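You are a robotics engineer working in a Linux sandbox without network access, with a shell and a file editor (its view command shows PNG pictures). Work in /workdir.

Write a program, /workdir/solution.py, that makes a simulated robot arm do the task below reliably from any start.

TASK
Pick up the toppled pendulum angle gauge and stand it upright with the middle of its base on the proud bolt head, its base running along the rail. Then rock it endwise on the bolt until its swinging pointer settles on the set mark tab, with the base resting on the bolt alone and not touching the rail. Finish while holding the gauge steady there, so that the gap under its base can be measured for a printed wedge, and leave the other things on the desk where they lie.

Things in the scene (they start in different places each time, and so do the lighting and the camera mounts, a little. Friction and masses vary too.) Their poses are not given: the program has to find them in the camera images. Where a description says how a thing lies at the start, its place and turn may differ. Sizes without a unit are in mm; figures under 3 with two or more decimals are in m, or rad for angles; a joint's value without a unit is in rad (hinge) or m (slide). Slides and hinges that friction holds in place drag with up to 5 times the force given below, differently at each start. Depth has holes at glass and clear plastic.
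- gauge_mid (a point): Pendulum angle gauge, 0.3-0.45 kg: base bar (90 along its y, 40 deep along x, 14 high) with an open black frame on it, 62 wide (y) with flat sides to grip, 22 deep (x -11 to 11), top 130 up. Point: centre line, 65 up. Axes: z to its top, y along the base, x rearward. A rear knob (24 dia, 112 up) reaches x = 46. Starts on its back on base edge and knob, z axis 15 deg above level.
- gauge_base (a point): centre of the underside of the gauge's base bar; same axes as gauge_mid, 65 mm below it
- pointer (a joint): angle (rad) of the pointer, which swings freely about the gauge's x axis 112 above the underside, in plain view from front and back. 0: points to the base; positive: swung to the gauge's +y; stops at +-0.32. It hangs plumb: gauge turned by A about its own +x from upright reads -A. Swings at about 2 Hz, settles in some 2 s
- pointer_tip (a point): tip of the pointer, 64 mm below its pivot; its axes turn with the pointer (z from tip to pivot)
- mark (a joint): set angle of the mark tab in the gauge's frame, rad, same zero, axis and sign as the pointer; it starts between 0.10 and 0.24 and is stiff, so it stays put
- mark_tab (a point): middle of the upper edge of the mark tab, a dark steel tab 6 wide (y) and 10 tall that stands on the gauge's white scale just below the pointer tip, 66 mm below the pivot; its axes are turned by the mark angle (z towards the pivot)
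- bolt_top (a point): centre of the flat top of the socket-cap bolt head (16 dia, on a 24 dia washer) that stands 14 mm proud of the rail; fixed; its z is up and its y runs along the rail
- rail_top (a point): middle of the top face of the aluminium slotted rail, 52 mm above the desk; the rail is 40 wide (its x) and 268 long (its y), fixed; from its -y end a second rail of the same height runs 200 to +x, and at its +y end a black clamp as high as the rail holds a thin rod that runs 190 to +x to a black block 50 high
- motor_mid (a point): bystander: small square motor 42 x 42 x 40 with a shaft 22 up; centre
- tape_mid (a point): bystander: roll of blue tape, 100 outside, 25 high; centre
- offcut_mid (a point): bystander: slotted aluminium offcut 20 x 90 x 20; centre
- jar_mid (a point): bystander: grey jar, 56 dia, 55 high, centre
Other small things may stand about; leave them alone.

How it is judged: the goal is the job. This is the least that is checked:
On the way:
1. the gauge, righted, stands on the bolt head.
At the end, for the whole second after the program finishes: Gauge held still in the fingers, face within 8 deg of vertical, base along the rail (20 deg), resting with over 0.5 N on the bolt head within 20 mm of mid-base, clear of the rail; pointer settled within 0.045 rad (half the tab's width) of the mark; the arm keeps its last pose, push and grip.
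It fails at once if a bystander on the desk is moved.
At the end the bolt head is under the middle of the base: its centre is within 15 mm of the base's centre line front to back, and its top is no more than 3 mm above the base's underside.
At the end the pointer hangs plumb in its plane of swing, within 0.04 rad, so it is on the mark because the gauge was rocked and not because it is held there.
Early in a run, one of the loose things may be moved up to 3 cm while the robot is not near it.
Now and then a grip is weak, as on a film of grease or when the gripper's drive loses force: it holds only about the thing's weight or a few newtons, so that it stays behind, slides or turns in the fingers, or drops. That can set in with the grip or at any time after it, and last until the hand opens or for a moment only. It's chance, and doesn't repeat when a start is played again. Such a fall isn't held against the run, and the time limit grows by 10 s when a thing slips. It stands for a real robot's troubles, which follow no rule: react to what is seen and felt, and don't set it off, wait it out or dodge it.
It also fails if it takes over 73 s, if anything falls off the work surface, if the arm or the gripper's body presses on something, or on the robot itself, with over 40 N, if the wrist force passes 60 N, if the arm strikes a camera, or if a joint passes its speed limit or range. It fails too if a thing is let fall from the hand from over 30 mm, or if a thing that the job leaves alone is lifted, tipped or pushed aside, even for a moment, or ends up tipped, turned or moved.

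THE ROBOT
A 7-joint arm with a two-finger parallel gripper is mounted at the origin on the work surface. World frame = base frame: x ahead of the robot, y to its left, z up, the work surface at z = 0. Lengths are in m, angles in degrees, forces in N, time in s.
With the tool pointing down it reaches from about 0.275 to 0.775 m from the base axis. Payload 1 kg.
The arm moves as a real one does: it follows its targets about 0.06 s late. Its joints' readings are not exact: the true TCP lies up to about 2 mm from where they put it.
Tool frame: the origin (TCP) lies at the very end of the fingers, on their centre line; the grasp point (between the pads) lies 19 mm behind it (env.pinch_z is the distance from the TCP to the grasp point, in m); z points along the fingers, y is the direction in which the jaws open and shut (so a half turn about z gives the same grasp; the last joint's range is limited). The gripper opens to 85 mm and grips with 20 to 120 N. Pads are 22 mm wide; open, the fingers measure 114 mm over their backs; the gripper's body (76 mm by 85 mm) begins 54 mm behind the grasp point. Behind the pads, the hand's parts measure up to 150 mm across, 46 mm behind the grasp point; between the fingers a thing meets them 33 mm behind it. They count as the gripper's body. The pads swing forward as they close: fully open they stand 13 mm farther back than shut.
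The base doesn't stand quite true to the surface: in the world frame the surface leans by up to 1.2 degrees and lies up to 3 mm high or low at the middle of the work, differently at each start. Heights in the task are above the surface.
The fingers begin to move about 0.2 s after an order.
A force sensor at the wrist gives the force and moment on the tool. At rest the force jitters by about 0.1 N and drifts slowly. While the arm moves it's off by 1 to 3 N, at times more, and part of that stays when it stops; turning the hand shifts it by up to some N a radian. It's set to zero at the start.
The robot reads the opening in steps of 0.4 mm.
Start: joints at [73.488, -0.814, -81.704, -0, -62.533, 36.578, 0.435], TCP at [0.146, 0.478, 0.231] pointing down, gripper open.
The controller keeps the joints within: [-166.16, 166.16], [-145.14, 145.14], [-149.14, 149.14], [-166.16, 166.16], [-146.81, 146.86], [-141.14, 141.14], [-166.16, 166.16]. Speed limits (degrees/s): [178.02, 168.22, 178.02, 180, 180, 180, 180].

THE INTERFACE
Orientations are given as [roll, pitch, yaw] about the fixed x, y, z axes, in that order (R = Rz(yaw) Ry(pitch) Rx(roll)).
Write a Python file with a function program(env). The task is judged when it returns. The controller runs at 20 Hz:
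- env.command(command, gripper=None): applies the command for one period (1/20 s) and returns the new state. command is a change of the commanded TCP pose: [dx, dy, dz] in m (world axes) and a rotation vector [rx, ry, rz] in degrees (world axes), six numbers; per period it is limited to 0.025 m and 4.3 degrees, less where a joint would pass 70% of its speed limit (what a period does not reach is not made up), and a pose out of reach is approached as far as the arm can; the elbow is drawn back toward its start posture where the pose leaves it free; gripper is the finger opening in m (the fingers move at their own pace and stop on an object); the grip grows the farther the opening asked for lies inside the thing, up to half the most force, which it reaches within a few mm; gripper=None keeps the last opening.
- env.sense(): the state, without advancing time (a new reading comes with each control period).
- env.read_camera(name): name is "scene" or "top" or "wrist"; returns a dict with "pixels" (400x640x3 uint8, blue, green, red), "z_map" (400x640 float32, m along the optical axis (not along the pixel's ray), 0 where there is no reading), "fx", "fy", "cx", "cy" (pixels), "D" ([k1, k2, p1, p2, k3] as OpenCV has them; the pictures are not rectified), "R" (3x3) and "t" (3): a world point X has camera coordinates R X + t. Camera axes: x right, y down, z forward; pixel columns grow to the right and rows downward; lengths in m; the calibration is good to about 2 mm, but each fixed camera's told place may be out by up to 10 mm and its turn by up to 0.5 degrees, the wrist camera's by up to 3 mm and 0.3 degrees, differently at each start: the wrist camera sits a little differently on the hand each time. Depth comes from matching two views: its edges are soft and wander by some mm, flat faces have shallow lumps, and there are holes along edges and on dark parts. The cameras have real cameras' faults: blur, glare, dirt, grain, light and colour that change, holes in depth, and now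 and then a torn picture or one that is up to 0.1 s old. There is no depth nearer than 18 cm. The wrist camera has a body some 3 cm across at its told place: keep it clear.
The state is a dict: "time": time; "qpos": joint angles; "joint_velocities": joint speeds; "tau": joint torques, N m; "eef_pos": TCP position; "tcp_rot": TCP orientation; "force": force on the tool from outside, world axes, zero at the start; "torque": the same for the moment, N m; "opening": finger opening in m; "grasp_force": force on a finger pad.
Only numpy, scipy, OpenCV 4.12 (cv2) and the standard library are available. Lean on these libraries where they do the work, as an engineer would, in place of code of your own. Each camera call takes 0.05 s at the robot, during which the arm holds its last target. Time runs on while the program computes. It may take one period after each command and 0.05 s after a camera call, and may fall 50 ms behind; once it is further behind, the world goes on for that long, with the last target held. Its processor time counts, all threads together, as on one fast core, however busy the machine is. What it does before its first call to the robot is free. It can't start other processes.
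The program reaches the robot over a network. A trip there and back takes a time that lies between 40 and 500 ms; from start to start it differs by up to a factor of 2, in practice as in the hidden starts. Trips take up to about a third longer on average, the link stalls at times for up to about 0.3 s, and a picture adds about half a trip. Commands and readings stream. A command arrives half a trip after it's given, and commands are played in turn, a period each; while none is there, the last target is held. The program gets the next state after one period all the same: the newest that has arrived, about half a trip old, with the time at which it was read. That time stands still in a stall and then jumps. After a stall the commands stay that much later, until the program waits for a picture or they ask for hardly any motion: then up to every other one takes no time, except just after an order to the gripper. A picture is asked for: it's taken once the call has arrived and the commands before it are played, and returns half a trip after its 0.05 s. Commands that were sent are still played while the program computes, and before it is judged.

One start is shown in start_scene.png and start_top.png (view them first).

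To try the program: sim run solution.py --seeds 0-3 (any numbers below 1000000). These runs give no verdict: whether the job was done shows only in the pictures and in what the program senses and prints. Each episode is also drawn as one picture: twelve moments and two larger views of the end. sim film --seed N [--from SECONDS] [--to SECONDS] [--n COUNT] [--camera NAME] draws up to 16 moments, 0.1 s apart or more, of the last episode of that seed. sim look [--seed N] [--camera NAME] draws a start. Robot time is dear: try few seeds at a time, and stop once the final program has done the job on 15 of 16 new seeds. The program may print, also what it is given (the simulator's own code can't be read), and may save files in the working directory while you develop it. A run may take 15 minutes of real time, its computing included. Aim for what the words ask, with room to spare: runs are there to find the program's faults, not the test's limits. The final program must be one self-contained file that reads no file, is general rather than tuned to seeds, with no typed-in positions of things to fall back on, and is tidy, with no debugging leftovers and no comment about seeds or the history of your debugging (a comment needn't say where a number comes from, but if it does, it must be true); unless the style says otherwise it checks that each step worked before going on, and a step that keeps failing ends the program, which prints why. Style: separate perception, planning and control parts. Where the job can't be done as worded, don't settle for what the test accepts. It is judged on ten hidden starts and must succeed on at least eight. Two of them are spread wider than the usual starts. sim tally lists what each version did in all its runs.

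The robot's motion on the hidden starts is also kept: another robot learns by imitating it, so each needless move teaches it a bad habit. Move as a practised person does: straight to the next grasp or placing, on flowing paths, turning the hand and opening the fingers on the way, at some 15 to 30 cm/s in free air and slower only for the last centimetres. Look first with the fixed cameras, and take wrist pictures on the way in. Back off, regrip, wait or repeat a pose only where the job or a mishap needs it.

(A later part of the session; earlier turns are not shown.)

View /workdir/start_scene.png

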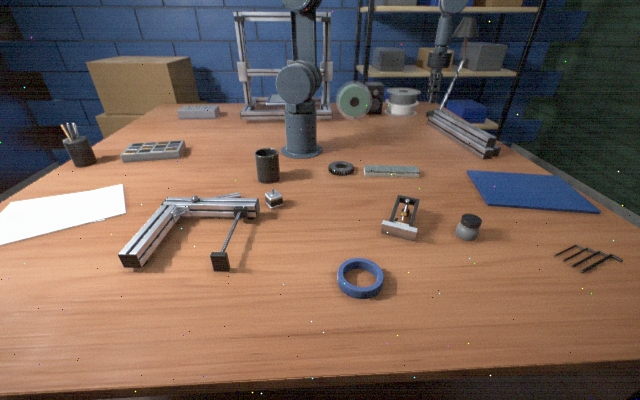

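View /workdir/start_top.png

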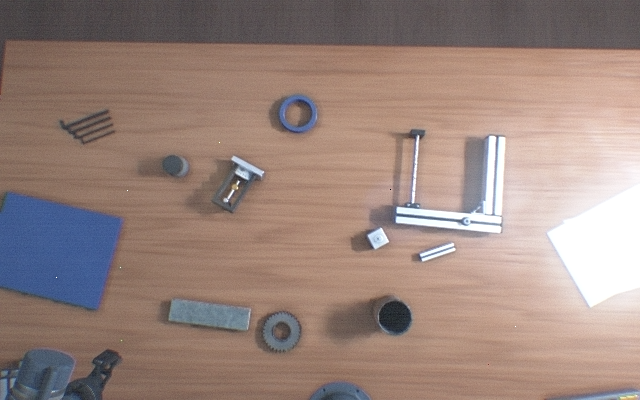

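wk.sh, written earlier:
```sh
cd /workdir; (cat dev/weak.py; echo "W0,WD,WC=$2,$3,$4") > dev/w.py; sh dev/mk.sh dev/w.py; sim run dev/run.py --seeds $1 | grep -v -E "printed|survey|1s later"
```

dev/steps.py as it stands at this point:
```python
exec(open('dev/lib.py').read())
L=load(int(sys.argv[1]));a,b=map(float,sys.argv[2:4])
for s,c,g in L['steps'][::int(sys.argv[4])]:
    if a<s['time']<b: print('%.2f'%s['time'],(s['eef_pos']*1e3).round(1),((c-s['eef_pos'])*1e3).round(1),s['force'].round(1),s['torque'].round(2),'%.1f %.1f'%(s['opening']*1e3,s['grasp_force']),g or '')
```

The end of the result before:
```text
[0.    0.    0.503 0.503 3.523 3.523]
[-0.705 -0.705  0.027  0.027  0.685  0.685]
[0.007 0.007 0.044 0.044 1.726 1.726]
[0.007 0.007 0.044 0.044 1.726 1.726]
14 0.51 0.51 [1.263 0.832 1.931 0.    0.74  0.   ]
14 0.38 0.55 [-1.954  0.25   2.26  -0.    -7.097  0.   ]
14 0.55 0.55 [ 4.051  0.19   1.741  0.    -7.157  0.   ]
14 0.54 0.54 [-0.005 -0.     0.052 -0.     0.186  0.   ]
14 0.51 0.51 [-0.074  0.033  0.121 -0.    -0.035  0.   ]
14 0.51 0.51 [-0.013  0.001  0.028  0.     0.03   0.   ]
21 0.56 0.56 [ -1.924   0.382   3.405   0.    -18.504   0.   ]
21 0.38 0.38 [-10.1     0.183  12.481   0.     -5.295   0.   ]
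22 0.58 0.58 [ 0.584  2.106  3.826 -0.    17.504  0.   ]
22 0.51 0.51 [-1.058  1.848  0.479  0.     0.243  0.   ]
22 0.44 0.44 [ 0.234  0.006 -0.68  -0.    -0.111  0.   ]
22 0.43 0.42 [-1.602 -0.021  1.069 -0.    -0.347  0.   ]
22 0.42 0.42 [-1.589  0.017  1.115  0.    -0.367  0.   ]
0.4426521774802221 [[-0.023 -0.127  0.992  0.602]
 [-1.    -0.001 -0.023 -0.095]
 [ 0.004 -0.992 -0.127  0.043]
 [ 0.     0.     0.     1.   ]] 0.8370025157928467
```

```bash
cd /workdir; sed -i 's/printed|survey|1s later/printed|survey|1s later|drawn|run$/' dev/wk.sh; sh dev/wk.sh 20-23 62 999 0.0630 | cut -c1-150
```

```text
seed 20: ran (67.18 s, 3.38 s of it while the program computed)
  peaks (forces smoothed over 0.04 s; joint_speed as a share of its limit): {'wrist_N': 38.88, 'joint_speed': 0.42}
    0.6 locate score=0.504
    0.6 plan B65 flank 0 pick 106 target 1 place 0
    4.8 view score=0.553 d=[13.3, -4.9, 12.5, 0.0, 0.2, -0.3]
    8.1 held score=0.512 d=[-0.4, 0.5, -1.6, 0.0, 0.8, 0.0]
    WEAK at 9.6083 [0.573 0.033 0.215]
    the gauge has left the fingers; picking it up again
    13.4 locate score=0.491
    13.4 plan None
    13.4 plan B45 flank 270 pick 91 target 6 place 154
    16.9 view score=0.477 d=[2.2, -10.0, -21.4, -0.1, -0.2, 0.3]
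    16.9 plan None
    16.9 plan B45 flank 270 pick 91 target 6 place 154
    the fingers did not shut on the gauge's frame; picking it up again
    the hand met something on its way to the gauge; picking it up again
    27.5 locate score=0.447
    27.5 plan None
    27.5 plan T30 flank 270 pick -87 target 5 place -144
    32.5 view score=0.460 d=[5.8, -6.4, 52.5, 0.1, -1.4, 0.7]
    32.5 plan None
    32.5 plan T30 flank 270 pick -89 target 5 place -172
    the fingers did not shut on the gauge's frame; picking it up again
    the hand met something on its way to the gauge; picking it up again
    43.6 locate score=0.428
    43.6 plan None
    43.6 plan T30 flank 90 pick 89 target 6 place 127
    48.6 view score=0.334 d=[-25.3, 26.6, 2.3, -0.8, -6.1, 0.1]
    49.1 view score=0.284 d=[-28.0, 7.2, -8.5, 0.5, 4.2, 0.1]
    49.5 view score=0.352 d=[-25.0, 27.8, 1.1, -0.8, -6.3, 0.1]
    the gauge is not where it was seen; picking it up again
    54.7 locate score=0.459
    54.7 plan None
    54.7 plan T30 flank 270 pick -87 target 5 place -144
    59.6 view score=0.503 d=[5.6, -7.8, 50.6, 0.1, -1.4, 0.6]
    59.6 plan None
    59.6 plan T30 flank 270 pick -89 target 5 place -172
    the fingers did not shut on the gauge's frame; picking it up again
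    stopped: the gauge could not be brought to the bolt in seven tries
    end at 64.0 [ 2.1 -5.9 -1.8] 0.0
    log 32
seed 21: ran (44.02 s, 1.85 s of it while the program computed)
  peaks (forces smoothed over 0.04 s; joint_speed as a share of its limit): {'wrist_N': 13.71, 'joint_speed': 0.49}
    0.5 locate score=0.497
    0.5 plan T40 flank 0 pick 28 target 0 place -11
    4.0 view score=0.594 d=[4.9, -4.5, -14.9, -0.4, 0.7, -0.0]
    7.1 held score=0.532 d=[-0.4, -0.5, -0.9, -0.0, 0.1, 0.0]
    WEAK at 8.6667 [0.594 0.126 0.218]
    9.8 held score=0.197 d=[99.3, -3.9, 105.0, -0.0, -84.5, 0.0]
    the gauge has left the fingers; picking it up again
    12.2 locate score=0.387
    12.2 plan None
    12.2 plan B30 flank 180 pick -19 target 5 place -51
    15.0 view score=0.442 d=[-5.5, -14.9, 4.4, 0.8, 0.2, -0.6]
    18.2 held score=0.450 d=[1.8, 0.2, -1.4, -0.0, -1.3, 0.0]
    21.1 held score=0.426 d=[-0.2, 0.1, -0.3, 0.0, -1.1, 0.0]
    21.1 plan B65 flank 0 pick 128 target 1 place -11
    28.4 view score=0.526 d=[1.5, 2.4, 0.3, -0.9, -0.1, 0.3]
    31.6 held score=0.477 d=[-1.0, 0.2, 0.0, -0.0, 1.5, 0.0]
    34.8 held score=0.472 d=[0.4, 0.2, -1.1, 0.0, 0.1, 0.0]
    34.8 rail score=0.678 d=[-5.7, -10.8, -5.1, 0.4, 0.5, -0.7]
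    34.8 mark 0.196 ev 3.72 rival 0.15
    34.8 land floor=-3.618
    40.2 held score=0.518 d=[-0.6, 0.0, 4.8, 0.0, 0.7, 0.0]
    40.2 rock mark=0.197 plumb=0.191 pointer=0.193 score=0.350 x=-0.288 y=4.638 pitch=0.010 load=10.570 floor=-7.506 depth=0.600
    41.0 held score=0.509 d=[-0.2, -0.0, -0.0, -0.0, 0.1, 0.0]
    41.0 rock mark=0.197 plumb=0.191 pointer=0.195 score=0.348 x=-0.445 y=4.601 pitch=0.011 load=10.735 floor=-7.506 depth=0.600
    done: mark at 0.197 rad, pointer off by 0.003 rad, 10.7 N on the bolt
    end at 41.0 [-1.1 -1.1  7.2] 65.36865234375
    log 31
seed 22: ran (17.02 s, 1.3 s of it while the program computed)
  peaks (forces smoothed over 0.04 s; joint_speed as a share of its limit): {'wrist_N': 5.41, 'joint_speed': 0.33}
    0.7 locate score=0.469
    0.7 plan B50 flank 0 pick -91 target 0 place -175
    4.7 view score=0.528 d=[-1.8, -3.0, 0.3, 0.2, 0.4, 0.0]
    8.0 held score=0.526 d=[-0.6, 0.4, -0.3, -0.0, 0.8, 0.0]
    WEAK at 9.4 [0.552 0.221 0.198]
    the gauge has left the fingers; picking it up again
    12.9 locate score=0.541
    12.9 plan None
    12.9 plan None
    stopped: the gauge lies where the hand cannot grasp it
    end at 13.8 [1.7 0.1 0.3] 0.0
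    log 29
seed 23: ran (31.96 s, 1.77 s of it while the program computed)
  peaks (forces smoothed over 0.04 s; joint_speed as a share of its limit): {'wrist_N': 11.49, 'joint_speed': 0.42}
    0.6 locate score=0.438
    0.6 plan T45 flank 0 pick 108 target 0 place -11
    4.2 view score=0.600 d=[-8.5, -3.5, -18.0, 0.1, 0.3, -0.1]
    7.3 held score=0.580 d=[0.7, -0.6, 0.5, 0.0, -0.7, 0.0]
    WEAK at 8.9083 [0.526 0.102 0.203]
    the gauge has left the fingers; picking it up again
    12.4 locate score=0.411
    12.4 plan T40 flank 0 pick 60 target 0 place -11
    15.7 view score=0.575 d=[-3.7, 2.9, 3.9, 0.0, 0.5, -0.2]
    18.8 held score=0.507 d=[0.5, -0.7, 0.2, 0.0, -0.5, 0.0]
    21.9 held score=0.404 d=[-0.9, 0.1, -0.2, -0.0, 0.5, 0.0]
    21.9 rail score=0.618 d=[-4.0, 7.0, 6.0, 0.2, 0.4, -0.1]
    21.9 mark 0.208 ev 1.53 rival 0.00
    21.9 land floor=-4.255
    27.8 held score=0.428 d=[-0.6, -0.2, -1.4, -0.0, 0.5, 0.0]
    27.8 rock mark=0.209 plumb=0.206 pointer=0.206 score=0.000 x=1.424 y=3.102 pitch=-0.005 load=10.548 floor=-4.390 depth=2.432
    28.6 held score=0.436 d=[0.2, -0.0, -1.4, 0.0, 0.2, 0.0]
    28.6 rock mark=0.209 plumb=0.206 pointer=0.206 score=0.000 x=1.376 y=3.075 pitch=-0.005 load=11.641 floor=-4.442 depth=2.241
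    done: mark at 0.209 rad, pointer off by 0.003 rad, 11.6 N on the bolt
    end at 28.8 [-0.7  1.6 10.3] 67.32920408248901
    log 30
```

```bash
cd /workdir; cat > dev/show.py <<'E'
exec(open('dev/lib.py').read())
o=[]
for k in map(int,sys.argv[1:]):
  L=load(k);first=True
  for i,kind,n in L['notes']:
    if kind in('locate','view'):
        p=pic(L,i);g=n['gauge'];u,v=p.project(placed(g,np.array([[0,0,.065]])))[0].astype(int);r,s=(50,4) if kind=='locate' else (100,2)
        if p.tool is not None and not o or i<3: continue
        im=draw(p,[(GAUGE_EDGES,g,[(GAUGE,g)])],s);im=cv2.getRectSubPix(im,(400,400),(float(u*s),float(v*s)));cv2.putText(im,'%d %.1f'%(k,L['pics'][i][2]['time']),(5,25),0,.8,(0,0,255),2);o.append(im)
o+=[o[0]*0]*(-len(o)%5)
cv2.imwrite('dev/o.png',np.vstack([np.hstack(o[i:i+5]) for i in range(0,len(o),5)]))
E
python3 dev/show.py 32 29 31; python3 dev/steps.py 32 17 24 4
```

View /workdir/dev/o.png

```text
17.22 [ 576.5 -137.4  141.5] [-0.2  0.5 -2.6] [-0.8 -2.6  1.7] [-0.52 -0.02 -0.04] 84.8 0.0 
17.42 [ 576.3 -137.   140.2] [ 0.5  7.4 -7. ] [-0.6 -2.5  1.1] [-0.52 -0.01 -0.05] 84.8 0.0 
17.60 [ 578.5 -134.6  137.9] [ -1.   14.4 -21.1] [ 0.  -2.8  1.9] [-0.5  -0.03 -0.06] 84.8 0.0 
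17.77 [ 577.7 -124.6  126.2] [  0.1   8.2 -30.1] [-0.8 -2.3  1.8] [-0.53 -0.02 -0.05] 84.8 0.0 
18.02 [ 578.6 -115.3  105.6] [ -0.7  -0.1 -30.5] [-1.  -3.1  2. ] [-0.51 -0.02 -0.06] 84.8 0.0 
18.22 [ 578.2 -114.8   82.8] [ -0.4  -0.6 -22.5] [-1.  -2.6  1.7] [-0.53 -0.02 -0.05] 84.8 0.0 
18.43 [ 577.8 -114.7   63.3] [ 0.1 -0.6 -7.1] [-1.2 -2.7  1.4] [-0.54 -0.02 -0.06] 84.8 0.0 
18.62 [ 577.6 -114.6   56.6] [ 0.3 -0.7 -0.4] [-0.7 -2.1  1.2] [-0.53 -0.02 -0.06] 84.8 0.0 0.013999999999999999
18.80 [ 578.  -114.9   56. ] [-0.2 -0.4  0.2] [-0.8 -2.3  1.3] [-0.52 -0.03 -0.05] 84.8 0.0 0.013999999999999999
19.01 [ 577.6 -114.5   55.9] [ 0.3 -0.9  0.3] [-0.2 -2.5  1.6] [-0.51 -0.05 -0.09] 68.0 0.1 0.013999999999999999
19.22 [ 587.2 -117.3   57.7] [-9.3  1.9 -1.5] [22.3 -7.6 17.7] [ 1.   -3.09 -3.09] 37.1 50.7 0.013999999999999999
19.41 [ 587.2 -117.4   57.9] [-9.3  2.  -1.7] [20.3 -4.   9.6] [ 0.41 -2.85 -2.81] 36.8 59.6 0.013999999999999999
19.63 [ 587.1 -117.4   57.9] [-9.3  2.  -1.7] [22.2 -5.9  9. ] [ 0.07 -3.11 -3.1 ] 36.8 59.6 0.013999999999999999
19.82 [ 587.1 -117.3   57.9] [-9.3  1.9 -1.7] [21.3 -6.9  8.3] [-0.12 -2.99 -3.  ] 36.4 59.6 0.013999999999999999
20.02 [ 587.1 -117.3   57.9] [-9.3  1.9 -1.7] [21.2 -7.2  8.4] [-0.14 -2.97 -2.98] 36.4 59.7 0.013999999999999999
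20.22 [ 587.2 -117.3   57.9] [-9.3  1.9 -1.7] [20.6 -7.8  8.6] [-0.19 -2.92 -2.93] 36.4 59.7 0.013999999999999999
20.38 [ 587.1 -117.3   57.9] [-9.3  1.9 -1.7] [20.4 -8.4  8.8] [-0.22 -2.9  -2.91] 36.4 59.8 0.013999999999999999
20.62 [ 587.2 -117.3   57.9] [-9.3  1.9 -1.7] [20.2 -8.8  9.2] [-0.27 -2.86 -2.88] 36.4 59.8 0.085
20.82 [ 587.1 -117.3   57.9] [-9.3  1.9 -1.7] [20.2 -9.1  9.1] [-0.29 -2.84 -2.86] 36.4 59.9 0.085
20.99 [ 585.5 -116.5   57.6] [-7.7  1.1 -1.4] [ 4.5 -1.8 -2.1] [-0.87 -0.56 -0.74] 43.8 2.5 0.085
21.23 [ 579.6 -114.7   56.7] [-1.7 -0.7 -0.5] [-0.9 -2.2  1.1] [-0.52 -0.02 -0.05] 77.0 0.0 0.085
21.43 [ 578.9 -115.    57. ] [-0.1  0.1 -0.3] [-0.9 -2.6  1.1] [-0.52 -0.02 -0.05] 84.8 0.0 
21.63 [ 578.5 -115.4   57.1] [ 0.7  0.8 -0.2] [-1.1 -2.5  1.2] [-0.53 -0.01 -0.05] 84.8 0.0 
21.83 [ 578.5 -115.4   57.1] [ 0.7  0.8 -0.2] [-0.7 -2.5  1.4] [-0.52 -0.02 -0.05] 84.8 0.0 
22.02 [ 578.2 -115.1   57.1] [ 1.   0.5 -0.1] [-0.8 -2.6  1. ] [-0.52 -0.02 -0.05] 84.8 0.0 
22.22 [ 578.  -114.9   56.8] [ 1.2 -0.1  0.3] [-0.9 -2.2  1.5] [-0.53 -0.02 -0.05] 84.8 0.0 
22.43 [ 577.9 -114.1   56.9] [ 1.4 -8.4  6.9] [-0.8 -2.4  1.4] [-0.52 -0.02 -0.05] 84.8 0.0 
22.62 [ 579.4 -116.1   59.8] [  0.2 -23.4  24.8] [-0.5 -1.7  1.2] [-0.51 -0.03 -0.05] 84.8 0.0 
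22.83 [ 580.  -132.    76.8] [ -0.3 -16.8  32.9] [-0.5 -2.1  1.2] [-0.54 -0.02 -0.06] 84.8 0.0 
23.02 [ 579.3 -147.4   98.4] [ 0.4 -2.2 21.5] [-0.8 -1.8  1.2] [-0.55 -0.01 -0.05] 84.8 0.0 
23.23 [ 579.6 -149.2  117.7] [ 0.1 -0.3  3.2] [-0.8 -2.   1.7] [-0.5  -0.02 -0.05] 84.8 0.0 
23.38 [ 579.7 -149.3  120.9] [-2.1  2.7 14.1] [-0.7 -2.6  1.1] [-0.52 -0.01 -0.05] 84.8 0.0 
23.58 [ 579.5 -148.8  123.8] [-17.5  24.9  36.5] [-0.9 -2.5  0.6] [-0.57 -0.02 -0.05] 84.8 0.0 
23.82 [ 572.7 -140.6  152.5] [-35.4  52.5  26. ] [-1.6 -1.6  2.6] [-0.39  0.02 -0.01] 84.8 0.0
```

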